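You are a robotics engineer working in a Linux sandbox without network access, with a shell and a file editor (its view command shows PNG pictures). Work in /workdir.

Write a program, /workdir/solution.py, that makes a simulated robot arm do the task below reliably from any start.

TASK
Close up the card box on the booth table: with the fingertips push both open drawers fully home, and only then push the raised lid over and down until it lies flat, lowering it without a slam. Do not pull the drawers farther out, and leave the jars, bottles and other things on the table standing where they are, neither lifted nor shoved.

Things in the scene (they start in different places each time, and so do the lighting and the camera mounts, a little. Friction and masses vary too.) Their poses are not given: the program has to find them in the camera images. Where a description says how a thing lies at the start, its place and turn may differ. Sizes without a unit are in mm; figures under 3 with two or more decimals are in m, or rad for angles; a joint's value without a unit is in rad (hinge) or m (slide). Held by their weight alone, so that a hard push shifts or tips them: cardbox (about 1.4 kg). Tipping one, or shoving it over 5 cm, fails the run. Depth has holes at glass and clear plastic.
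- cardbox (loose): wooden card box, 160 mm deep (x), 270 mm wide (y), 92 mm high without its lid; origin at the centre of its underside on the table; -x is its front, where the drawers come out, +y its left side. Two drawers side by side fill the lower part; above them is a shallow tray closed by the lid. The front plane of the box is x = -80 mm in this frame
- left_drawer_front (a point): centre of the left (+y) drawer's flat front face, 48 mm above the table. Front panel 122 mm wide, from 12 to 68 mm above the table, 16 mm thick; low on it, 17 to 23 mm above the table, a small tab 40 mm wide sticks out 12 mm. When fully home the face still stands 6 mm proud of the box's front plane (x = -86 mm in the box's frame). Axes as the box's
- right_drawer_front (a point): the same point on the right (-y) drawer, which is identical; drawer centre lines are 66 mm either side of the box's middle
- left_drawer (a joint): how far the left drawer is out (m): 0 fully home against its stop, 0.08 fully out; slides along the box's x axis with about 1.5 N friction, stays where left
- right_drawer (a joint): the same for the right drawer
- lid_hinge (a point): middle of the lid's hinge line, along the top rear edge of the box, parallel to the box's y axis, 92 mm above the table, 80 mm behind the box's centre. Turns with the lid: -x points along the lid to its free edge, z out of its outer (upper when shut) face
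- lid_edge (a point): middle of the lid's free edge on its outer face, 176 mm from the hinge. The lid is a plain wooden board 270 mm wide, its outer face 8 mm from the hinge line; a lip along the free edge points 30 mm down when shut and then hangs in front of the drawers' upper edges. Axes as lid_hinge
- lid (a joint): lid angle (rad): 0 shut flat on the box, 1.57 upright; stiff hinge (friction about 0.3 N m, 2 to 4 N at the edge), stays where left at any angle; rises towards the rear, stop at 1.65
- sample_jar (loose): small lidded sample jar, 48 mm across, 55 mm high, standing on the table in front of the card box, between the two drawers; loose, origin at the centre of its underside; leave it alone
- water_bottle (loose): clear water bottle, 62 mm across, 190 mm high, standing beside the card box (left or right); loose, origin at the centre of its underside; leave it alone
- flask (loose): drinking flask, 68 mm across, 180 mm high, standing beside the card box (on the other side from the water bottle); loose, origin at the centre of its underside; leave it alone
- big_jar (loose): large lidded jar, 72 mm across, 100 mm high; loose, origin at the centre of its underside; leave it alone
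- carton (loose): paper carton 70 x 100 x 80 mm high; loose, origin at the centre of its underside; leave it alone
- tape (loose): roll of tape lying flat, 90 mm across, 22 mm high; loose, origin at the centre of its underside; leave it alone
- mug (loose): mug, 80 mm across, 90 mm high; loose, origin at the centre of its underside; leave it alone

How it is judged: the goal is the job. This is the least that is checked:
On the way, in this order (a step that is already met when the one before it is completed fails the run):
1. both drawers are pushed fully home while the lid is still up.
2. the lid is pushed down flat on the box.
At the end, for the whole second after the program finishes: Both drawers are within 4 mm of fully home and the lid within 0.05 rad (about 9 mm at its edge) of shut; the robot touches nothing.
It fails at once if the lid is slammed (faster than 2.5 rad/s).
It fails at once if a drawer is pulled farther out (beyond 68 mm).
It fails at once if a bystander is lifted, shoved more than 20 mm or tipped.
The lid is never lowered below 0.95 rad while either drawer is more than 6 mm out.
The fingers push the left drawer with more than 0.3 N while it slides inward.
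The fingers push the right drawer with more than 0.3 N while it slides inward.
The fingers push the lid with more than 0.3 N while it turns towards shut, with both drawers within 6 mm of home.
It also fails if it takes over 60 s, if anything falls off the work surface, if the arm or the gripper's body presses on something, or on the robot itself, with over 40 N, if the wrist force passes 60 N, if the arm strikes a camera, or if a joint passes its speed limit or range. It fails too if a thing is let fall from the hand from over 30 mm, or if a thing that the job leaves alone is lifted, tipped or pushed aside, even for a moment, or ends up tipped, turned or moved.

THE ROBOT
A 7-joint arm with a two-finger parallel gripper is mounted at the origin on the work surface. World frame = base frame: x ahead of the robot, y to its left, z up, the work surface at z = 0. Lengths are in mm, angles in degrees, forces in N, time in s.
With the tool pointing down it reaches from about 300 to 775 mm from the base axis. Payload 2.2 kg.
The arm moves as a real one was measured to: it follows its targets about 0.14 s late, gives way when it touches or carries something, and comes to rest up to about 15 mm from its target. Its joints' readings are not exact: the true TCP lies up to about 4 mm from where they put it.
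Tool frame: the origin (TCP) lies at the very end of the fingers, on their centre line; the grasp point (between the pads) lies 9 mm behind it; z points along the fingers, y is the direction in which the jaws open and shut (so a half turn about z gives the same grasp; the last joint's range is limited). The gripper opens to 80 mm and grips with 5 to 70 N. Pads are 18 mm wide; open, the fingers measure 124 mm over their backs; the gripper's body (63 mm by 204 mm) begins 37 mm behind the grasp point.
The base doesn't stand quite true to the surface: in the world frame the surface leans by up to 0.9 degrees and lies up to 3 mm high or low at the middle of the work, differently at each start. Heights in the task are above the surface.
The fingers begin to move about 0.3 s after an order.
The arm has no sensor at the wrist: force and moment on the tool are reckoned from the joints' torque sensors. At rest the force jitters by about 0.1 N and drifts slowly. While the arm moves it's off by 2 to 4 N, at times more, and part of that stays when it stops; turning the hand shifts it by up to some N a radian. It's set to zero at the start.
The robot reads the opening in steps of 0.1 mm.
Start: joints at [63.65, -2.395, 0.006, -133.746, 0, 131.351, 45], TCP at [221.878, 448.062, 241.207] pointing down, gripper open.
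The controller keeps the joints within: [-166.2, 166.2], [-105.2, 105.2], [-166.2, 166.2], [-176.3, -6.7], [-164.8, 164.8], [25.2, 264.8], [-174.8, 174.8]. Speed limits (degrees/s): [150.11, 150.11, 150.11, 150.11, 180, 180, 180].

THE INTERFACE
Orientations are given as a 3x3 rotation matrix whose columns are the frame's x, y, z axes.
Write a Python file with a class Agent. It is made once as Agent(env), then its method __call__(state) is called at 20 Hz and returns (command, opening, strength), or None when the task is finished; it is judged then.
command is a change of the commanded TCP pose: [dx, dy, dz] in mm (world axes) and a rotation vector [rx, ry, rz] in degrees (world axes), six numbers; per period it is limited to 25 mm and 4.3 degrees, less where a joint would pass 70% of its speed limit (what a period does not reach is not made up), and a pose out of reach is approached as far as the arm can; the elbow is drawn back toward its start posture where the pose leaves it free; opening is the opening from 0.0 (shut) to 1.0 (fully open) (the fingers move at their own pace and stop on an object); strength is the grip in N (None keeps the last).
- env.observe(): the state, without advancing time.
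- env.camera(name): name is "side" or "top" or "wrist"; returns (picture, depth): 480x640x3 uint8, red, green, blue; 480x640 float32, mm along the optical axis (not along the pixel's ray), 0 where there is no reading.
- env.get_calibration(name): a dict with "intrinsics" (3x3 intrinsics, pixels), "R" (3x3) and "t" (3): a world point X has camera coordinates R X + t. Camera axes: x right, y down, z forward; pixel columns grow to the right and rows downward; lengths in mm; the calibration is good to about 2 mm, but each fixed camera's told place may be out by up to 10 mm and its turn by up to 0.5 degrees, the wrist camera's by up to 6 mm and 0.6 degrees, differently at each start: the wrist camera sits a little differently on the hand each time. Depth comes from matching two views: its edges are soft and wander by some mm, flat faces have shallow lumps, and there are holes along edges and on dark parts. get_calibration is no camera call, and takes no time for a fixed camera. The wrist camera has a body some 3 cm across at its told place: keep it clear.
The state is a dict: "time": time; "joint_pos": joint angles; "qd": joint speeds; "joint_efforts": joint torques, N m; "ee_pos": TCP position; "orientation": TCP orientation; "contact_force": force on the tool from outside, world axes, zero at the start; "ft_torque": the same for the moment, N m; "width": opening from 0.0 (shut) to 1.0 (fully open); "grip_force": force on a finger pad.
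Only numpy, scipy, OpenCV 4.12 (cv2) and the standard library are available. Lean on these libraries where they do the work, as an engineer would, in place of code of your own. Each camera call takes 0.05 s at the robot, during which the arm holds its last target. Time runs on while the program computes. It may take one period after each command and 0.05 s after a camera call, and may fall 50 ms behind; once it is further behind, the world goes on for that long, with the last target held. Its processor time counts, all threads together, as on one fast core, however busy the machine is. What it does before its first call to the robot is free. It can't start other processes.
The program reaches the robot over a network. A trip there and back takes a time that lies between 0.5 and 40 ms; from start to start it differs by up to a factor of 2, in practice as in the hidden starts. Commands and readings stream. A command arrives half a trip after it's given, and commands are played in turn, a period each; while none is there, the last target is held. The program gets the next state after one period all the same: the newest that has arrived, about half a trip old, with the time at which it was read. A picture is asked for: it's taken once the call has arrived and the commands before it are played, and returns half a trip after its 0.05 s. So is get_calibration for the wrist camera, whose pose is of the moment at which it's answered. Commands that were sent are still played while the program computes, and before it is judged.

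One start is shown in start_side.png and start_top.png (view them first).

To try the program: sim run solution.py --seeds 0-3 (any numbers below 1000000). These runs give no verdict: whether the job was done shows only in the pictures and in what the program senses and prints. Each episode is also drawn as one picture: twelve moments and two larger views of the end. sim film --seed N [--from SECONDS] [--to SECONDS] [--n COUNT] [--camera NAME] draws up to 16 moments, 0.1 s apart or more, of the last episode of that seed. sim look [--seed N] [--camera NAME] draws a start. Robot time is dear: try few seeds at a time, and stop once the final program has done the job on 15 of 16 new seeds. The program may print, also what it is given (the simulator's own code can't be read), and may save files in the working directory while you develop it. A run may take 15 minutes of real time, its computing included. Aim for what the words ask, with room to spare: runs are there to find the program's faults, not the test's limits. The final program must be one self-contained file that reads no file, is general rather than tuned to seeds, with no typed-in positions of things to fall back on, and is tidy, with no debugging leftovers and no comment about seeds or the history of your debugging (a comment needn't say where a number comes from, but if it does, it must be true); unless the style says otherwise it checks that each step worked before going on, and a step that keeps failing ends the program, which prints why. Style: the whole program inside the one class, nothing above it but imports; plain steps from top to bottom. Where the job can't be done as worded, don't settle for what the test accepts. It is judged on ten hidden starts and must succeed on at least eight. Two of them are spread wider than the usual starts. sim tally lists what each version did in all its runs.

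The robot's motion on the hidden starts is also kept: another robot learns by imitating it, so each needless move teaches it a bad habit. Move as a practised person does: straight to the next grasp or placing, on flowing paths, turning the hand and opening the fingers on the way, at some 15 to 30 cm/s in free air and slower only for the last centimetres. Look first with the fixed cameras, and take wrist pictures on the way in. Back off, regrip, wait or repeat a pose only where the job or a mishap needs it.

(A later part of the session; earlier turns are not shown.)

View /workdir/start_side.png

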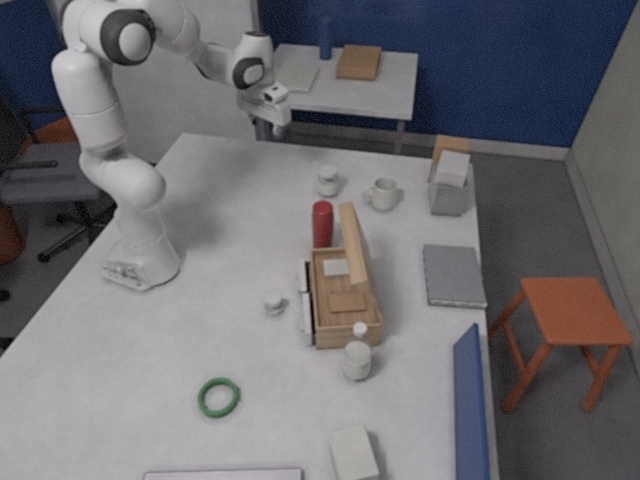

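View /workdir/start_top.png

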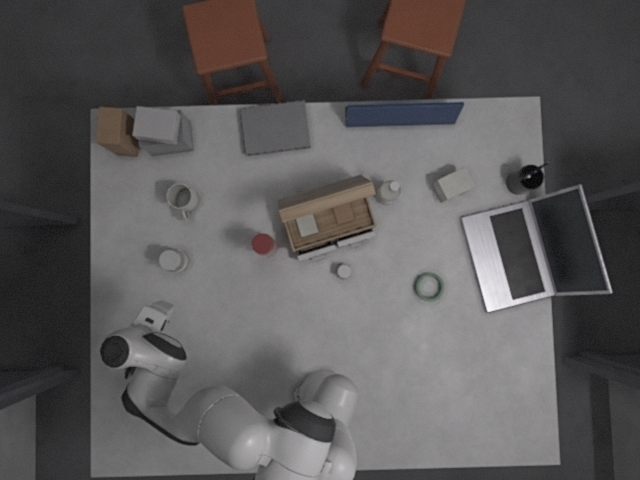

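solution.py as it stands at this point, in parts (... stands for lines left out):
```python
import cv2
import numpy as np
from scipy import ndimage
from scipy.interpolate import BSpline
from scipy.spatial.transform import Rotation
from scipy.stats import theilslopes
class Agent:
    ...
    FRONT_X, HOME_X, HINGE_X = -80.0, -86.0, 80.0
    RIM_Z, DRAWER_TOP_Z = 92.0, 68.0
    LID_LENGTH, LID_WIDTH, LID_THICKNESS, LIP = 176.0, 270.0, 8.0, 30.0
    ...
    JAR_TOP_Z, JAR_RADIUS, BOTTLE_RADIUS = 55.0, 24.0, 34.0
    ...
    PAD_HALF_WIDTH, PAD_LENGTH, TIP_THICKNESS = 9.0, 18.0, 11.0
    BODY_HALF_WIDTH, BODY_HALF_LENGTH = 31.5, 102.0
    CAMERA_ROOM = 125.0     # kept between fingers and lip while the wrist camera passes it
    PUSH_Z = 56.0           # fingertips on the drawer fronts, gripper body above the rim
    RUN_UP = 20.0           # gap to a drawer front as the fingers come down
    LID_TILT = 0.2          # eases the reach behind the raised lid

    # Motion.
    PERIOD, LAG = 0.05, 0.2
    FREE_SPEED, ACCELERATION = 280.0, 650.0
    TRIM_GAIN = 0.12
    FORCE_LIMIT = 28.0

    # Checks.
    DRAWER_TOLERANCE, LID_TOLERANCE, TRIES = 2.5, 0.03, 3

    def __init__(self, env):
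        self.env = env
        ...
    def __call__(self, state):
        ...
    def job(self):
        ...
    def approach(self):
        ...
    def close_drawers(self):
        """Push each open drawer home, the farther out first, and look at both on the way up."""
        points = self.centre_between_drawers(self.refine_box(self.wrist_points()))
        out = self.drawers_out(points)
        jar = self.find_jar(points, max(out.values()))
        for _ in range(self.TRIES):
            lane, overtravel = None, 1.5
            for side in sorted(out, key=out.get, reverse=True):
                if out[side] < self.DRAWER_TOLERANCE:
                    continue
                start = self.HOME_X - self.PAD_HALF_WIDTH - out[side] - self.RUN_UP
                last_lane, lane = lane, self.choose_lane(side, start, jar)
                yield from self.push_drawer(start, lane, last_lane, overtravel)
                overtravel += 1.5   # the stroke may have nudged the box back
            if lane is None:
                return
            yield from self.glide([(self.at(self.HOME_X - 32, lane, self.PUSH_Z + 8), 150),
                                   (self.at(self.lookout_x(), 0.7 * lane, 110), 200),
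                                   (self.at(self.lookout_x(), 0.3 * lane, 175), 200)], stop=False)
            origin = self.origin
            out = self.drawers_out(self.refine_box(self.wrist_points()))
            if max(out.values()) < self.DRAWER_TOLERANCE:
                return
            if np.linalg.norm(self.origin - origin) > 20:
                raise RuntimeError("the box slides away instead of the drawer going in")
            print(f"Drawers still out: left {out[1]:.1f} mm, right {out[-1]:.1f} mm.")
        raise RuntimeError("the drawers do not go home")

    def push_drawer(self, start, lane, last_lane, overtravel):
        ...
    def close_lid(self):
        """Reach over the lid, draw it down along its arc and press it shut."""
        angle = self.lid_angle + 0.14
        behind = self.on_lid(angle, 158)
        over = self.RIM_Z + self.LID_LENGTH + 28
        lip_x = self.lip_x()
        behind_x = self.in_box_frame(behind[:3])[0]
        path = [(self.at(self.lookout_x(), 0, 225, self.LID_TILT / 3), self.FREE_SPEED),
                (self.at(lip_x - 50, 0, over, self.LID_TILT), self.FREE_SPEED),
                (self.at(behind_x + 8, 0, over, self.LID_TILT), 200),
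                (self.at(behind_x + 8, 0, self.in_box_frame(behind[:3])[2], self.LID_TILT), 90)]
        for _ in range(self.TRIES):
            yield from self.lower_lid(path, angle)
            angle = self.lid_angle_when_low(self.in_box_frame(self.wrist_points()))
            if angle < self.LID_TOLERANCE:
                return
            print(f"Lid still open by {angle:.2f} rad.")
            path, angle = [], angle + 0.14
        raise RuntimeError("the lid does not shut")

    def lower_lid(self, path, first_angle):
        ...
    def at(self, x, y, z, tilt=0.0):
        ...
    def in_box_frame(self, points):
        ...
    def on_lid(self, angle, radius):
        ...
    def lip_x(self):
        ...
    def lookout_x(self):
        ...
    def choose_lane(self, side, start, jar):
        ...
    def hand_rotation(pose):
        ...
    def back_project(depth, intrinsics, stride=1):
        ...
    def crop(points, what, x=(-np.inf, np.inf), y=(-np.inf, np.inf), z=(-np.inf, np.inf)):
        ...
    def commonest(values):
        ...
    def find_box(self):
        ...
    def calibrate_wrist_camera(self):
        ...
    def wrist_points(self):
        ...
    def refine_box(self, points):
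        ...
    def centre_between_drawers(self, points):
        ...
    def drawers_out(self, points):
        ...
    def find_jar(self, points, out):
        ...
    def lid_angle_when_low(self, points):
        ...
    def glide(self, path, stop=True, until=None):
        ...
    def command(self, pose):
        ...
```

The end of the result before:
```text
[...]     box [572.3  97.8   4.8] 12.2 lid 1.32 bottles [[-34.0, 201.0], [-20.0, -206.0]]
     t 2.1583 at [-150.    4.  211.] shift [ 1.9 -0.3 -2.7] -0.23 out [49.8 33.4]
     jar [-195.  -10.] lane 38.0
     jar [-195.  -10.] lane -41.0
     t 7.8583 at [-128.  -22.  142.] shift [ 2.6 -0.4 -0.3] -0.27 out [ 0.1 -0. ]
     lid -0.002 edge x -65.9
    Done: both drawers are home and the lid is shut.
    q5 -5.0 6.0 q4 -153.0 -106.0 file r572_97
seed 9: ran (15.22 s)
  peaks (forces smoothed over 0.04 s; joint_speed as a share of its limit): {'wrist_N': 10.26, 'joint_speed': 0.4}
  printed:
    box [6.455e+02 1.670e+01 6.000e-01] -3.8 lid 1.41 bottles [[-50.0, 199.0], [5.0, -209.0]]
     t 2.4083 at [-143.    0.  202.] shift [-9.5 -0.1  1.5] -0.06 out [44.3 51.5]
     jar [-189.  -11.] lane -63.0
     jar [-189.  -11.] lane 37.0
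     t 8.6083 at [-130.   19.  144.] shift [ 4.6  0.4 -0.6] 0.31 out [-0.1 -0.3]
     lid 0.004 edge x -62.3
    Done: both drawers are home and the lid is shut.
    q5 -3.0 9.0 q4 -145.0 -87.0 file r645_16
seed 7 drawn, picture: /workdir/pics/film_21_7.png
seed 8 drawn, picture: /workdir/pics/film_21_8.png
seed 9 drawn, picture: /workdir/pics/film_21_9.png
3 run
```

```bash
cd /workdir; python3 - <<'E'
import glob,pickle,numpy as np
for f in sorted(glob.glob('data/r*.pkl')):
    log,_=pickle.load(open(f,'rb'));F=np.array([l[0]['contact_force'] for l in log]);n=np.linalg.norm(F,axis=1)
    print(f,np.sort(n)[-3:].round(1))
s=open('solution.py').read()
def rep(a,b):
    global s
    assert s.count(a)==1,a
    s=s.replace(a,b)
rep("(self.at(self.lookout_x(), 0.7 * lane, 110), 200)","(self.at(self.lookout_x() - 10, 0.7 * lane, 110), 200)")
rep("0.3 * lane, 175), 200)","0.3 * lane, 195), 220)")
rep("self.at(self.lookout_x(), 0, 225, self.LID_TILT / 3)","self.at(self.lookout_x() + 15, 0, 240, self.LID_TILT / 3)")
rep("FORCE_LIMIT = 28.0","FORCE_LIMIT = 35.0")
open('solution.py','w').write(s)
E
python3 pl.py r601_93 r572_97 r645_16; cat solution.py
```

View /workdir/v.png

```text
data/r536_-49.pkl [ 6.6  6.8 19.5]
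data/r572_97.pkl [ 8.6  8.6 27.1]
data/r574_130.pkl [8.5 8.6 8.9]
data/r581_-49.pkl [ 7.2  7.3 26.3]
data/r598_110.pkl [ 5.8  6.1 18.1]
data/r599_62.pkl [9.  9.1 9.8]
data/r601_93.pkl [ 7.8  8.2 24.9]
data/r630_-146.pkl [ 8.2  8.6 27.2]
data/r645_16.pkl [ 9.   9.4 13.7]
r601_93 push z 55.2 58.6 max x [np.float64(-93.4), np.float64(-93.7)]
r572_97 push z 54.7 58.8 max x [np.float64(-94.2), np.float64(-92.8)]
r645_16 push z 54.7 59.1 max x [np.float64(-91.8), np.float64(-92.9)]
import cv2
import numpy as np
from scipy import ndimage
from scipy.interpolate import BSpline
from scipy.spatial.transform import Rotation
from scipy.stats import theilslopes


class Agent:
    """Closes the card box with shut fingers: one drawer, the other drawer, then the lid.

    The box slides almost as easily as a drawer does. So the drawers are pushed one at
    a time, and each stroke ends where the wrist camera put the stop, not on a force.
    A pose is (x, y, z, yaw, tilt) in mm and rad; tilt swings the fingers forward from
    straight down.
    """

    # The box, in its own frame.
    FRONT_X, HOME_X, HINGE_X = -80.0, -86.0, 80.0
    RIM_Z, DRAWER_TOP_Z = 92.0, 68.0
    LID_LENGTH, LID_WIDTH, LID_THICKNESS, LIP = 176.0, 270.0, 8.0, 30.0

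    # Its neighbours.
    JAR_TOP_Z, JAR_RADIUS, BOTTLE_RADIUS = 55.0, 24.0, 34.0

    # The hand.
    PAD_HALF_WIDTH, PAD_LENGTH, TIP_THICKNESS = 9.0, 18.0, 11.0
    BODY_HALF_WIDTH, BODY_HALF_LENGTH = 31.5, 102.0
    CAMERA_ROOM = 125.0     # kept between fingers and lip while the wrist camera passes it
    PUSH_Z = 56.0           # fingertips on the drawer fronts, gripper body above the rim
    RUN_UP = 20.0           # gap to a drawer front as the fingers come down
    LID_TILT = 0.2          # eases the reach behind the raised lid

    # Motion.
    PERIOD, LAG = 0.05, 0.2
    FREE_SPEED, ACCELERATION = 280.0, 650.0
    TRIM_GAIN = 0.12
    FORCE_LIMIT = 35.0

    # Checks.
    DRAWER_TOLERANCE, LID_TOLERANCE, TRIES = 2.5, 0.03, 3

    def __init__(self, env):
        self.env = env
        self.state = env.observe()
        hand = self.state["orientation"]
        self.pose = np.r_[self.state["ee_pos"], np.arctan2(hand[1, 0], hand[0, 0]), 0.0]
        self.velocity = np.zeros(5)
        self.history = [np.r_[self.state["time"], self.pose]]
        self.trim = np.zeros(6)
        self.sent = self.pose[:3], self.hand_rotation(self.pose)
        self.steps = self.job()

    def __call__(self, state):
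        self.state = state
        try:
            return next(self.steps, None)
        except RuntimeError as reason:
            print("Stopped:", reason)
            return None

    # ------------------------------------------------------------------ the job

    def job(self):
        self.find_box()
        self.calibrate_wrist_camera()
        yield from self.approach()
        yield from self.close_drawers()
        yield from self.close_lid()
        print("Done: both drawers are home and the lid is shut.")

    def approach(self):
        """Swing over the bottles and start down in front of the box."""
        above = self.at(self.lookout_x(), 0, 240)
        way = above - self.pose
        before = above - way * min(0.5, 200 / np.linalg.norm(way[:3]))
        yield from self.glide([(before, self.FREE_SPEED), (above, self.FREE_SPEED),
                               (self.at(self.lookout_x(), 0, 175), 150)], stop=False)

    def close_drawers(self):
        """Push each open drawer home, the farther out first, and look at both on the way up."""
        points = self.centre_between_drawers(self.refine_box(self.wrist_points()))
        out = self.drawers_out(points)
        jar = self.find_jar(points, max(out.values()))
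        for _ in range(self.TRIES):
            lane, overtravel = None, 1.5
            for side in sorted(out, key=out.get, reverse=True):
                if out[side] < self.DRAWER_TOLERANCE:
                    continue
                start = self.HOME_X - self.PAD_HALF_WIDTH - out[side] - self.RUN_UP
                last_lane, lane = lane, self.choose_lane(side, start, jar)
                yield from self.push_drawer(start, lane, last_lane, overtravel)
                overtravel += 1.5   # the stroke may have nudged the box back
            if lane is None:
                return
            yield from self.glide([(self.at(self.HOME_X - 32, lane, self.PUSH_Z + 8), 150),
                                   (self.at(self.lookout_x() - 10, 0.7 * lane, 110), 200),
                                   (self.at(self.lookout_x(), 0.3 * lane, 195), 220)], stop=False)
            origin = self.origin
            out = self.drawers_out(self.refine_box(self.wrist_points()))
            if max(out.values()) < self.DRAWER_TOLERANCE:
                return
            if np.linalg.norm(self.origin - origin) > 20:
                raise RuntimeError("the box slides away instead of the drawer going in")
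            print(f"Drawers still out: left {out[1]:.1f} mm, right {out[-1]:.1f} mm.")
        raise RuntimeError("the drawers do not go home")

    def push_drawer(self, start, lane, last_lane, overtravel):
        """Come down in front of a drawer, from above or over from the other drawer, and push it to its stop."""
        home = self.HOME_X - self.PAD_HALF_WIDTH
        if last_lane is None:
            path = [(self.at(min(start, self.lookout_x()), lane, 115), 200)]
        else:
            path = [(self.at(home - 15, last_lane, self.PUSH_Z + 12), 150),
                    (self.at(start + 5, last_lane, self.PUSH_Z + 40), 170)]
        path += [(self.at(start, lane, self.PUSH_Z + 32), 130),
                 (self.at(start, lane, self.PUSH_Z), 70),
                 (self.at(start + 12, lane, self.PUSH_Z), 70),
                 (self.at(home - 6, lane, self.PUSH_Z), 70),
                 (self.at(home + overtravel, lane, self.PUSH_Z), 25)]
        yield from self.glide(path)
        for _ in range(40):
            if self.in_box_frame(self.state["ee_pos"])[0] > home + overtravel - 1.5:
                return
            yield self.command(self.pose)
        raise RuntimeError("the fingers do not reach the drawer's stop")

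    def close_lid(self):
        """Reach over the lid, draw it down along its arc and press it shut."""
        angle = self.lid_angle + 0.14
        behind = self.on_lid(angle, 158)
        over = self.RIM_Z + self.LID_LENGTH + 28
        lip_x = self.lip_x()
        behind_x = self.in_box_frame(behind[:3])[0]
        path = [(self.at(self.lookout_x() + 15, 0, 240, self.LID_TILT / 3), self.FREE_SPEED),
                (self.at(lip_x - 50, 0, over, self.LID_TILT), self.FREE_SPEED),
                (self.at(behind_x + 8, 0, over, self.LID_TILT), 200),
                (self.at(behind_x + 8, 0, self.in_box_frame(behind[:3])[2], self.LID_TILT), 90)]
        for _ in range(self.TRIES):
            yield from self.lower_lid(path, angle)
            angle = self.lid_angle_when_low(self.in_box_frame(self.wrist_points()))
            if angle < self.LID_TOLERANCE:
                return
            print(f"Lid still open by {angle:.2f} rad.")
            path, angle = [], angle + 0.14
        raise RuntimeError("the lid does not shut")

    def lower_lid(self, path, first_angle):
        """Follow the path, then the lid's arc; press until the lid resists; lift clear."""
        angles = np.linspace(first_angle, 0.08, 11)[1:]
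        radii = np.interp(angles, [0, first_angle], [148, 158])
        speeds = np.interp(angles, [0.08, 0.4, 0.9, self.lid_angle], [40, 140, 140, 80])
        arc = [(self.on_lid(a, r), v) for a, r, v in zip(angles, radii, speeds)]
        yield from self.glide(path + arc, stop=False)
        sliding = self.state["contact_force"][2]
        yield from self.glide([(self.on_lid(-0.07, 148), 35)],
                              until=lambda: self.state["contact_force"][2] > sliding + 5)
        self.velocity = np.zeros(5)
        yield from self.glide([(self.pose + [0, 0, 70, 0, 0], 180)])

    # ------------------------------------------------------------------ geometry

    def at(self, x, y, z, tilt=0.0):
        """Hand pose for a point of the box's frame, square to the box."""
        point = self.origin + Rotation.from_euler("z", self.yaw).apply([x, y, z])
        return np.r_[point, self.yaw, tilt]

    def in_box_frame(self, points):
        return (points - self.origin) @ Rotation.from_euler("z", self.yaw).as_matrix()

    def on_lid(self, angle, radius):
        """Hand pose with the fingertips' near corners on the lid's outer face."""
        tilt = self.LID_TILT * np.clip(angle - 0.3, 0, 1)
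        x = self.HINGE_X - radius * np.cos(angle) + self.LID_THICKNESS * np.sin(angle)
        z = self.RIM_Z + radius * np.sin(angle) + self.LID_THICKNESS * np.cos(angle)
        return self.at(x + self.PAD_HALF_WIDTH * np.cos(tilt), 0,
                       z + self.PAD_HALF_WIDTH * np.sin(tilt), tilt)

    def lip_x(self):
        """How far forward the raised lid reaches."""
        return (self.HINGE_X - self.LID_LENGTH * np.cos(self.lid_angle)
                - self.LIP * np.sin(self.lid_angle))

    def lookout_x(self):
        """Where the wrist camera sees the box's front and passes clear of the lip."""
        return min(-140.0, self.lip_x() - self.CAMERA_ROOM)

    def choose_lane(self, side, start, jar):
        """The y at which to push: the fingers clear of the jar, the gripper's body clear of the bottles."""
        lanes = side * np.arange(28.0, 67.0)
        gap_x = max(start - self.PAD_HALF_WIDTH - jar[0], 0)
        room = np.hypot(gap_x, np.maximum(abs(lanes - jar[1]) - self.TIP_THICKNESS, 0)) - self.JAR_RADIUS
        for x, y in self.bottles:
            gap_x = max(x - (self.HOME_X - self.PAD_HALF_WIDTH + self.BODY_HALF_WIDTH), 0)
            gap_y = np.maximum(abs(lanes - y) - self.BODY_HALF_LENGTH, 0)
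            room = np.minimum(room, np.hypot(gap_x, gap_y) - self.BOTTLE_RADIUS)
        return lanes[np.argmax(np.minimum(room, 18))]

    @staticmethod
    def hand_rotation(pose):
        return Rotation.from_euler("ZYX", [pose[3], -pose[4], np.pi])

    # ------------------------------------------------------------------ seeing

    @staticmethod
    def back_project(depth, intrinsics, stride=1):
        rows, columns = np.mgrid[:depth.shape[0]:stride, :depth.shape[1]:stride]
        z = depth[::stride, ::stride]
        return np.dstack([(columns - intrinsics[0, 2]) / intrinsics[0, 0] * z,
                          (rows - intrinsics[1, 2]) / intrinsics[1, 1] * z, z])

    @staticmethod
    def crop(points, what, x=(-np.inf, np.inf), y=(-np.inf, np.inf), z=(-np.inf, np.inf)):
        low, high = np.array([x, y, z]).T
        inside = points[np.all((points > low) & (points < high), axis=1)]
        if len(inside) < 20:
            raise RuntimeError(f"cannot see {what}")
        return inside

    @staticmethod
    def commonest(values):
        counts, edges = np.histogram(values, np.arange(values.min() - 1, values.max() + 1, 0.25))
        return edges[np.argmax(ndimage.gaussian_filter1d(counts.astype(float), 2))] + 0.125

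    def find_box(self):
        """From the top camera: box pose and lid angle, by the raised lip and the front rim, and the bottles."""
        depth = self.env.camera("top")[1]
        camera = self.env.get_calibration("top")
        cloud = (self.back_project(depth, camera["intrinsics"]) - camera["t"]) @ camera["R"]
        near = (depth > 0) & (cloud[..., 0] > 200) & (np.hypot(cloud[..., 0], cloud[..., 1]) < 900)

        table = self.crop(cloud[near][::10], "the table", z=(-35, 35))
        terms = np.c_[table[:, :2], np.ones(len(table))]
        flat = np.ones(len(table), bool)
        for tolerance in (15, 8, 5, 5):
            plane = np.linalg.lstsq(terms[flat], table[flat, 2], rcond=None)[0]
            flat = abs(terms @ plane - table[:, 2]) < tolerance
        cloud[..., 2] -= cloud[..., :2] @ plane[:2] + plane[2]

        labels, _ = ndimage.label(near & (cloud[..., 2] > 215) & (cloud[..., 2] < 295))
        lip, misfit = None, 60.0
        for label in np.flatnonzero(np.bincount(labels.ravel())[1:] > 300) + 1:
            blob = cloud[labels == label]
            blob = blob[blob[:, 2] > np.percentile(blob[:, 2], 90) - 20]
            short, long = sorted(cv2.minAreaRect(blob[:, :2].astype(np.float32))[1])
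            error = abs(long - self.LID_WIDTH) + abs(short - self.LIP - self.LID_THICKNESS)
            if error < misfit:
                lip, misfit = blob[:, :2], error
        if lip is None:
            raise RuntimeError("cannot see the raised lid")
        middle = lip.mean(axis=0)
        across = np.linalg.svd(lip - middle, full_matrices=False)[2][1]
        across *= np.sign(across @ middle)
        self.origin, self.yaw = np.r_[middle, 0.0], np.arctan2(across[1], across[0])

        tray = self.crop(self.in_box_frame(cloud[near]), "the tray", (-200, -30), (-120, 120), (-30, 110))
        offsets = np.arange(-190.0, -40.0)
        profile = np.array([np.median(np.r_[0, tray[abs(tray[:, 0] - x) < 2.5, 2]]) for x in offsets])
        if profile.max() < self.DRAWER_TOP_Z:
            raise RuntimeError("cannot see the box's front rim")
        front = offsets[np.argmax(profile > profile.max() - 7)]
        self.origin = self.at(front - self.FRONT_X, 0, 0)[:3]
        self.origin[2] = self.origin[:2] @ plane[:2] + plane[2]

        lip_to_hinge = front - self.FRONT_X + self.HINGE_X
        hang = (self.LIP - self.LID_THICKNESS) / 2
        self.lid_angle = (np.arccos(lip_to_hinge / np.hypot(self.LID_LENGTH, hang))
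                          + np.arctan2(hang, self.LID_LENGTH))

        tops = self.in_box_frame(cloud[near] + [0, 0, self.origin[2]])
        tops = tops[(abs(tops[:, 0]) < 150) & (tops[:, 2] > 168) & (tops[:, 2] < 205)]
        beside = [tops[abs(tops[:, 1] - side * 220) < 62, :2] for side in (1, -1)]
        self.bottles = [np.median(top, axis=0) for top in beside if len(top) > 20]

    def calibrate_wrist_camera(self):
        """The camera's pose on the hand, its place corrected by the finger pads in its view."""
        depth = self.env.camera("wrist")[1]
        camera = self.env.get_calibration("wrist")
        state = self.env.observe()
        self.intrinsics = camera["intrinsics"]
        self.eye_rotation = camera["R"] @ state["orientation"]
        self.eye_place = (-camera["t"] @ camera["R"] - state["ee_pos"]) @ state["orientation"]
        points = self.back_project(depth, self.intrinsics)[depth > 0] @ self.eye_rotation + self.eye_place
        pads = self.crop(points, "the fingers", (-20, 20), (-60, 60), (-27, 8))
        side = self.commonest(pads[:, 0])
        heel = self.commonest(self.crop(pads, "the pads", x=(side - 14, side - 3), z=(-27, -10))[:, 2])
        pads = self.crop(pads, "the pads", z=(heel, heel + 14))
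        middle = (np.percentile(self.crop(pads, "a pad", y=(0, 60))[:, 1], 5)
                  + np.percentile(self.crop(pads, "a pad", y=(-60, 0))[:, 1], 95)) / 2
        self.eye_place -= [side - self.PAD_HALF_WIDTH, middle, heel + self.PAD_LENGTH]

    def wrist_points(self):
        """World points from a wrist picture, using the hand's pose at the moment it was taken."""
        before = self.env.observe()
        depth = self.env.camera("wrist")[1]
        after = self.env.observe()
        share = np.clip(1 - self.PERIOD / max(after["time"] - before["time"], self.PERIOD), 0, 1)
        place = (1 - share) * before["ee_pos"] + share * after["ee_pos"]
        hand = Rotation.from_matrix([before["orientation"], after["orientation"]]).mean([1 - share, share])
        points = self.back_project(depth, self.intrinsics, stride=2).reshape(-1, 3)
        rays = points[points[:, 2] > 0] @ self.eye_rotation
        past_fingers = rays[:, 0] / rays[:, 2] > (self.eye_place[0] - self.PAD_HALF_WIDTH - 3) / self.eye_place[2]
        return hand.apply(rays[past_fingers] + self.eye_place) + place

    def refine_box(self, points):
        """Put the box's frame on the front rim; returns the points in that frame."""
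        front = self.crop(self.in_box_frame(points), "the box's front", (-115, -20), (-100, 100), (60, 115))
        top = np.percentile(front[:, 2], 98)
        rim = self.crop(front, "the front rim", z=(top - 4, top + 4))
        strips = [rim[abs(rim[:, 1] - y) < 5] for y in range(-95, 100, 10)]
        edge = np.array([(s[:, 1].mean(), np.percentile(s[:, 0], 3)) for s in strips if len(s) > 10])
        if len(edge) < 6:
            raise RuntimeError("cannot see enough of the front rim")
        slope, x = theilslopes(edge[:, 1], edge[:, 0], method="joint")[:2]
        corner = self.at(x, 0, np.median(rim[:, 2]))[:3]
        self.yaw -= np.arctan(slope)
        self.origin = self.origin + corner - self.at(self.FRONT_X, 0, self.RIM_Z)[:3]
        return self.in_box_frame(points)

    def centre_between_drawers(self, points):
        """Shift the box's frame sideways onto the gap between the drawer fronts."""
        tops = self.crop(points, "the drawer fronts", (-170, self.HOME_X), (-50, 50),
                         (self.DRAWER_TOP_Z - 4, self.DRAWER_TOP_Z + 4))
        places = np.arange(-35.0, 36.0)
        middle = places[np.argmin([np.sum(abs(tops[:, 1] - y) < 6) for y in places])]
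        self.origin = self.at(0, middle, 0)[:3]
        return points - [0, middle, 0]

    def drawers_out(self, points):
        """How far the left (1) and the right (-1) drawer stand out."""
        out = {}
        for side in (1, -1):
            top = self.crop(points, "a drawer", (-170, self.FRONT_X + 3), sorted((20 * side, 100 * side)),
                            (self.DRAWER_TOP_Z - 4, self.RIM_Z + 4))
            out[side] = self.HOME_X - np.percentile(top[:, 0], 2)
        return out

    def find_jar(self, points, out):
        """The sample jar's centre, from its lid in front of the drawers."""
        lid = self.crop(points, "the sample jar", (-270, self.HOME_X - out - 5), (-65, 65),
                        (self.JAR_TOP_Z - 6, self.JAR_TOP_Z + 6))
        return np.percentile(lid[:, 0], 99) - self.JAR_RADIUS, np.median(lid[:, 1])

    def lid_angle_when_low(self, points):
        """The lid's angle from the height of its outer face near the free edge."""
        face = self.crop(points, "the lowered lid", (-65, -35), (-30, 30), (self.RIM_Z, 160))
        rise = face[:, 2] - self.RIM_Z - self.LID_THICKNESS
        return np.median(np.arctan2(rise, self.HINGE_X - face[:, 0]))

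    # ------------------------------------------------------------------ moving

    def glide(self, path, stop=True, until=None):
        """Follow (pose, speed) waypoints with rounded corners, carrying on from the present velocity."""
        speed_now = np.linalg.norm(self.velocity[:3])
        lead = [(self.pose, max(speed_now, path[0][1]))]
        if speed_now > 0:
            lead.append((self.pose + 0.08 * self.velocity, lead[0][1]))
        controls = np.array([np.r_[pose, speed] for pose, speed in lead + path])
        degree = min(2, len(controls) - 1)
        knots = np.r_[[0] * degree, np.linspace(0, 1, len(controls) - degree + 1), [1] * degree]
        curve = BSpline(knots, controls, degree)(np.linspace(0, 1, 300))

        chords = np.diff(curve[:, :3], axis=0)
        lengths = np.maximum(np.linalg.norm(chords, axis=1), 1e-6)
        bend = np.linalg.norm(np.diff(chords / lengths[:, None], axis=0), axis=1) / lengths[1:]
        limit = np.minimum(curve[:, 5] ** 2, self.ACCELERATION / np.maximum(np.r_[0, bend, 0], 1e-9))
        limit[0] = speed_now ** 2
        if stop:
            limit[-1] = 0
        gain = 2 * self.ACCELERATION * np.r_[0, np.cumsum(lengths)]
        limit = np.minimum.accumulate(limit - gain) + gain
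        limit = np.minimum.accumulate((limit + gain)[::-1])[::-1] - gain
        speed = np.sqrt(np.maximum(limit, 1e-6))
        times = np.r_[0, np.cumsum(2 * lengths / (speed[1:] + speed[:-1]))]

        for time in np.linspace(0, times[-1], int(np.ceil(times[-1] / self.PERIOD)) + 1)[1:]:
            if until is not None and until():
                return
            yield self.command(np.array([np.interp(time, times, column) for column in curve.T[:5]]))
        if stop:
            self.velocity = np.zeros(5)

    def command(self, pose):
        """One period's command toward a pose, with a slow trim that cancels the arm's standing error."""
        state = self.state
        if np.linalg.norm(state["contact_force"]) > self.FORCE_LIMIT:
            raise RuntimeError("the hand has run into something")
        past = np.array(self.history[-20:])
        due = np.array([np.interp(state["time"] - self.LAG, past[:, 0], column) for column in past.T[1:]])
        twist = self.hand_rotation(due) * Rotation.from_matrix(state["orientation"]).inv()
        gain = self.TRIM_GAIN / (1 + (np.linalg.norm(self.velocity[:3]) / 120) ** 2)
        self.trim += gain * np.r_[due[:3] - state["ee_pos"], twist.as_rotvec(degrees=True)]
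        bound = np.array([20, 20, 20, 3, 3, 3])
        self.trim = np.clip(self.trim, -bound, bound)

        place = pose[:3] + self.trim[:3]
        hand = Rotation.from_rotvec(self.trim[3:], degrees=True) * self.hand_rotation(pose)
        change = np.r_[place - self.sent[0], (hand * self.sent[1].inv()).as_rotvec(degrees=True)]
        self.sent = place, hand
        self.velocity = (pose - self.pose) / self.PERIOD
        self.pose = pose
        self.history.append(np.r_[state["time"], pose])
        return change, 0.0, 20.0
```

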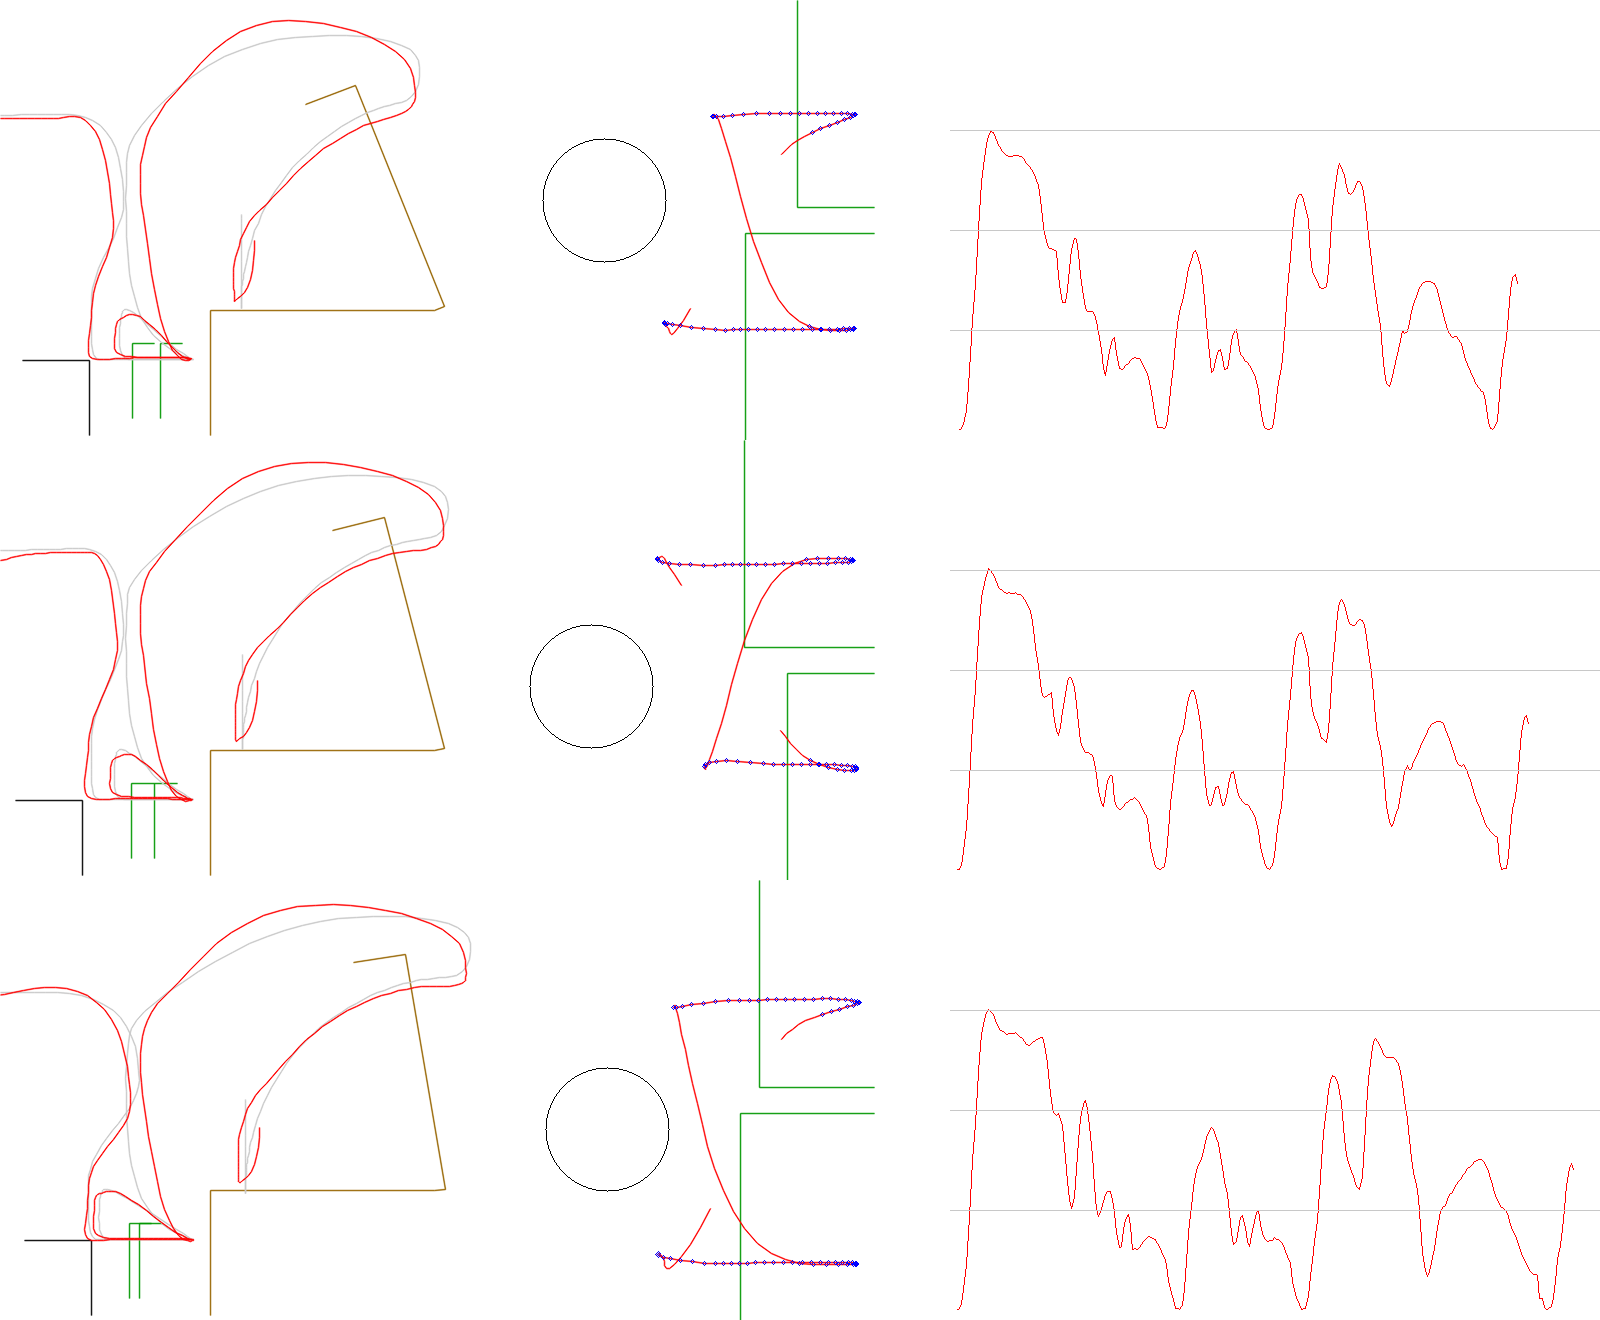

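```bash
cd /workdir; python3 - <<'E'
s=open('solution.py').read()
def rep(a,b):
    global s
    assert s.count(a)==1,a
    s=s.replace(a,b)
rep("FORCE_LIMIT = 35.0","FORCE_LIMIT = 22.0      # a collision, if it lasts three periods")
rep('''        if np.linalg.norm(state["contact_force"]) > self.FORCE_LIMIT:
''','''        self.strained = self.strained + 1 if np.linalg.norm(state["contact_force"]) > self.FORCE_LIMIT else 0
        if self.strained >= 3:
''')
rep("        self.trim = np.zeros(6)\n","        self.trim = np.zeros(6)\n        self.strained = 0\n")
rep("self.HOME_X - out - 5)","self.HOME_X - out - 8)")
rep("        gain = 2 * self.ACC","        # Squared speed may change by at most 2 * acceleration * distance, forward and backward.\n        gain = 2 * self.ACC")
open('solution.py','w').write(s)
E
sim run solution.py --seeds 100-107
```

```text
seed 100: ran (14.62 s)
  peaks (forces smoothed over 0.04 s; joint_speed as a share of its limit): {'wrist_N': 12.39, 'joint_speed': 0.34}
  printed:
    Done: both drawers are home and the lid is shut.
seed 101: ran (15.02 s)
  peaks (forces smoothed over 0.04 s; joint_speed as a share of its limit): {'wrist_N': 10.78, 'joint_speed': 0.39}
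  printed:
    Done: both drawers are home and the lid is shut.
seed 102: ran (14.67 s)
  peaks (forces smoothed over 0.04 s; joint_speed as a share of its limit): {'wrist_N': 10.55, 'joint_speed': 0.38}
  printed:
    Done: both drawers are home and the lid is shut.
seed 103: ran (14.01 s)
  peaks (forces smoothed over 0.04 s; joint_speed as a share of its limit): {'wrist_N': 11.88, 'joint_speed': 0.34}
  printed:
    Done: both drawers are home and the lid is shut.
seed 104: ran (14.42 s)
  peaks (forces smoothed over 0.04 s; joint_speed as a share of its limit): {'wrist_N': 10.37, 'joint_speed': 0.34}
  printed:
    Done: both drawers are home and the lid is shut.
seed 105: ran (13.92 s)
  peaks (forces smoothed over 0.04 s; joint_speed as a share of its limit): {'wrist_N': 10.65, 'joint_speed': 0.36}
  printed:
    Done: both drawers are home and the lid is shut.
seed 106: ran (14.42 s)
  peaks (forces smoothed over 0.04 s; joint_speed as a share of its limit): {'wrist_N': 12.64, 'joint_speed': 0.35}
  printed:
    Done: both drawers are home and the lid is shut.
seed 107: ran (14.32 s)
  peaks (forces smoothed over 0.04 s; joint_speed as a share of its limit): {'wrist_N': 12.65, 'joint_speed': 0.32}
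  printed:
    Done: both drawers are home and the lid is shut.
seed 100 drawn, picture: /workdir/pics/film_29_100.png
seed 101 drawn, picture: /workdir/pics/film_29_101.png
seed 102 drawn, picture: /workdir/pics/film_29_102.png
seed 103 drawn, picture: /workdir/pics/film_29_103.png
seed 104 drawn, picture: /workdir/pics/film_29_104.png
seed 105 drawn, picture: /workdir/pics/film_29_105.png
seed 106 drawn, picture: /workdir/pics/film_29_106.png
seed 107 drawn, picture: /workdir/pics/film_29_107.png
8 run
```

```bash
cd /workdir; cat > mont.py <<'E'
import cv2,numpy as np,glob,sys
R=[]
for s in range(int(sys.argv[1]),int(sys.argv[1])+8):
    im=cv2.imread(sorted(glob.glob(f'pics/film_*_{s}.png'))[-1])
    z=lambda a:cv2.resize(a,(300,300),interpolation=cv2.INTER_CUBIC)
    R.append(np.hstack([z(im[70:205,100:235]),z(im[520:655,1000:1135]),cv2.resize(im[675:,:600],(300,300),interpolation=cv2.INTER_AREA)]))
cv2.imwrite('v.png',np.vstack([np.hstack(R[i:i+2]) for i in range(0,8,2)]))
E
python3 mont.py 100; sim tally; sim film --seed 101 --from 3.5 --to 13.5 --n 16 --camera wrist
```

View /workdir/v.png

```text
version 1, grab.py: 8 runs, on seeds 0-7; peak wrist force 0 N, highest fall 0 mm, largest shift of a thing to be left alone 0 mm
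version 2, explore.py: 2 runs, on seeds 1-2; peak wrist force 6 N, highest fall 0 mm, largest shift of a thing to be left alone 0 mm
version 3, dev.py: 3 runs, on seeds 2-4; peak wrist force 10 N, highest fall 0 mm, largest shift of a thing to be left alone 0 mm
version 4, dev.py: 4 runs, on seeds 3-6; peak wrist force 12 N, highest fall 0 mm, largest shift of a thing to be left alone 0 mm
version 5, fault.py: 1 runs, on seeds 0; peak wrist force 13 N, highest fall 0 mm, largest shift of a thing to be left alone 0 mm
version 6, dev.py: 3 runs, on seeds 7-9; peak wrist force 12 N, highest fall 0 mm, largest shift of a thing to be left alone 0 mm
version 7, solution.py as it stands: 8 runs, on seeds 100-107; peak wrist force 13 N, highest fall 0 mm, largest shift of a thing to be left alone 0 mm
picture: /workdir/pics/part_1_101.png
```

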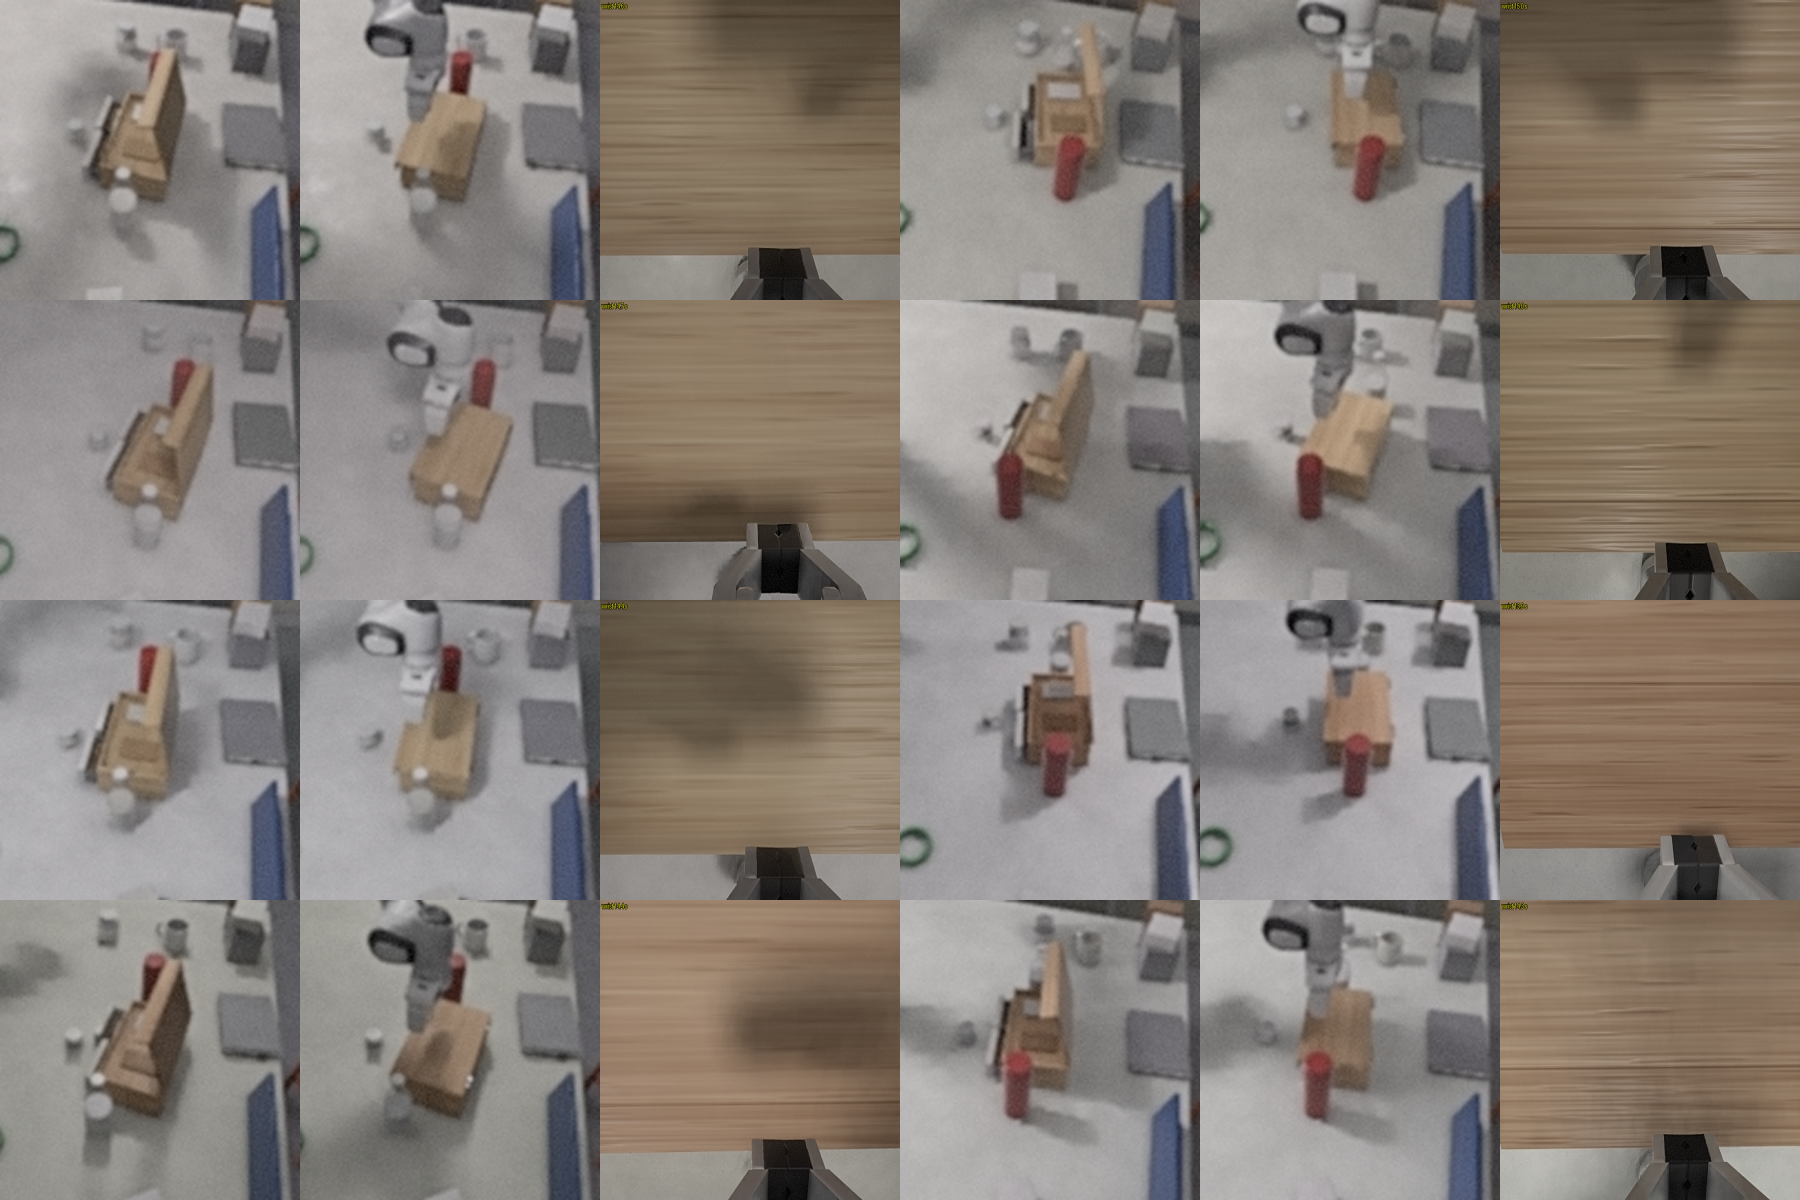

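```bash
cd /workdir; sim run solution.py --seeds 108-115 | grep -v drawn; python3 mont.py 108; sim tally | tail -1
```

View /workdir/v.png

View /workdir/pics/part_1_101.png

```text
seed 108: ran (13.66 s)
  peaks (forces smoothed over 0.04 s; joint_speed as a share of its limit): {'wrist_N': 11.52, 'joint_speed': 0.36}
  printed:
    Done: both drawers are home and the lid is shut.
seed 109: ran (13.57 s)
  peaks (forces smoothed over 0.04 s; joint_speed as a share of its limit): {'wrist_N': 11.78, 'joint_speed': 0.32}
  printed:
    Done: both drawers are home and the lid is shut.
seed 110: ran (14.67 s)
  peaks (forces smoothed over 0.04 s; joint_speed as a share of its limit): {'wrist_N': 14.01, 'joint_speed': 0.32}
  printed:
    Done: both drawers are home and the lid is shut.
seed 111: ran (15.42 s)
  peaks (forces smoothed over 0.04 s; joint_speed as a share of its limit): {'wrist_N': 11.91, 'joint_speed': 0.33}
  printed:
    Done: both drawers are home and the lid is shut.
seed 112: ran (13.57 s)
  peaks (forces smoothed over 0.04 s; joint_speed as a share of its limit): {'wrist_N': 10.49, 'joint_speed': 0.31}
  printed:
    Done: both drawers are home and the lid is shut.
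seed 113: ran (15.72 s)
  peaks (forces smoothed over 0.04 s; joint_speed as a share of its limit): {'wrist_N': 13.08, 'joint_speed': 0.35}
  printed:
    Done: both drawers are home and the lid is shut.
seed 114: ran (14.72 s)
  peaks (forces smoothed over 0.04 s; joint_speed as a share of its limit): {'wrist_N': 11.72, 'joint_speed': 0.34}
  printed:
    Done: both drawers are home and the lid is shut.
seed 115: ran (14.12 s)
  peaks (forces smoothed over 0.04 s; joint_speed as a share of its limit): {'wrist_N': 12.41, 'joint_speed': 0.32}
  printed:
    Done: both drawers are home and the lid is shut.
8 run
version 7, solution.py as it stands: 16 runs, on seeds 100-115; peak wrist force 14 N, highest fall 0 mm, largest shift of a thing to be left alone 0 mm
```

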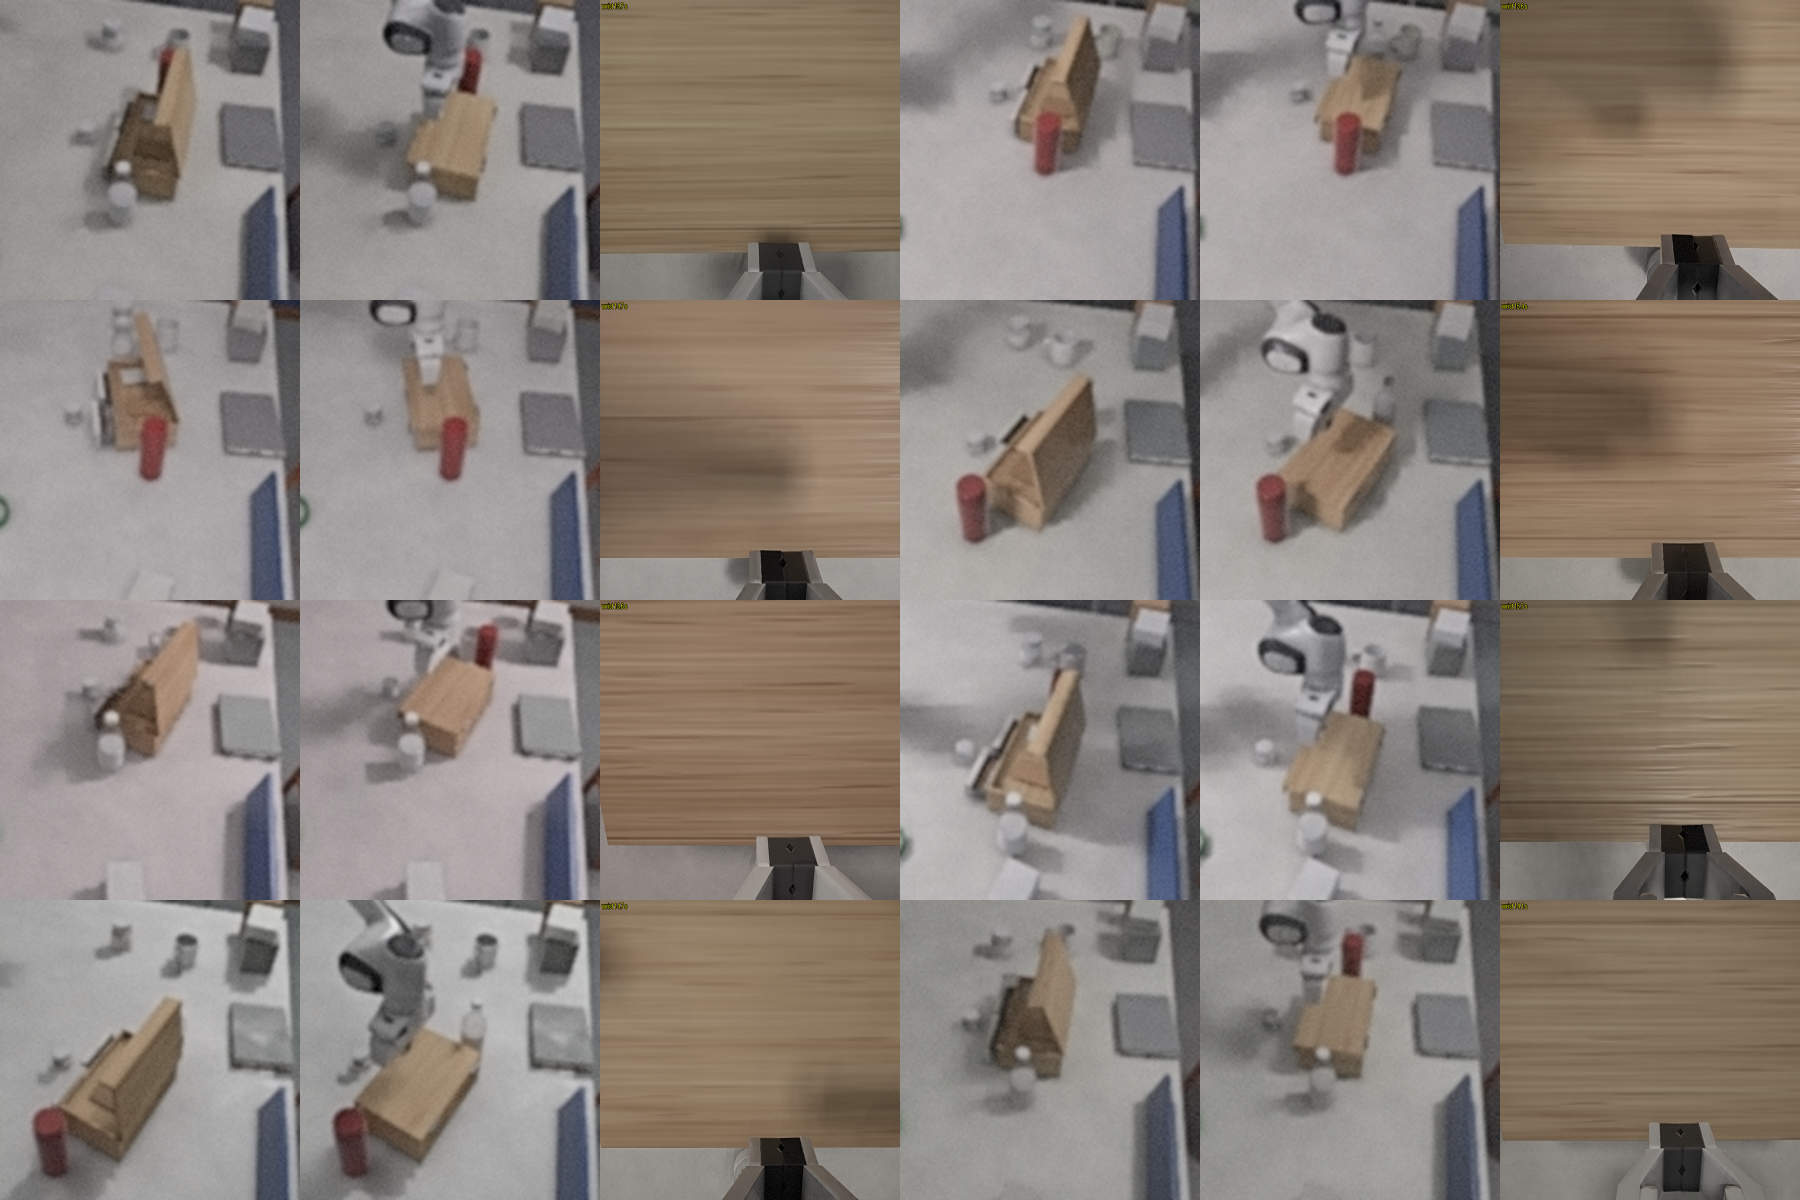

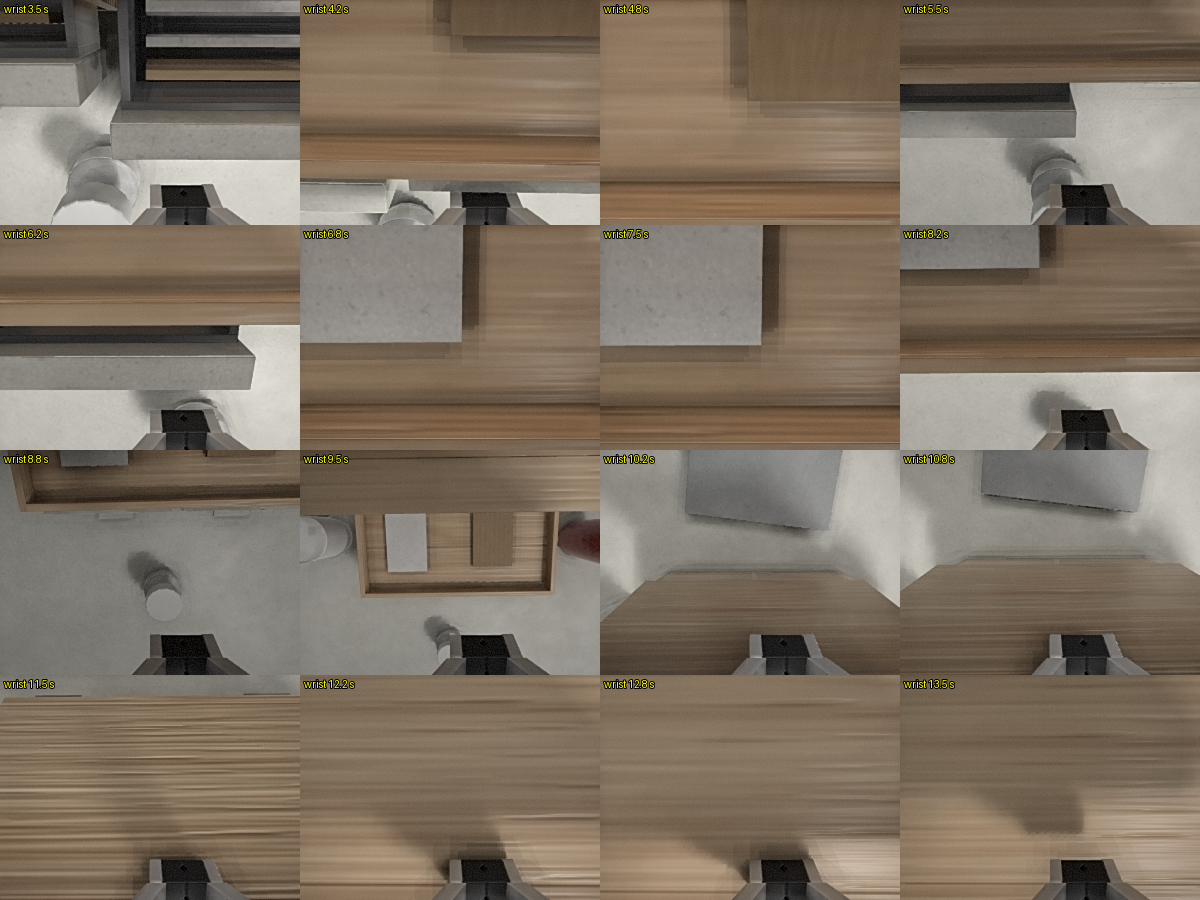

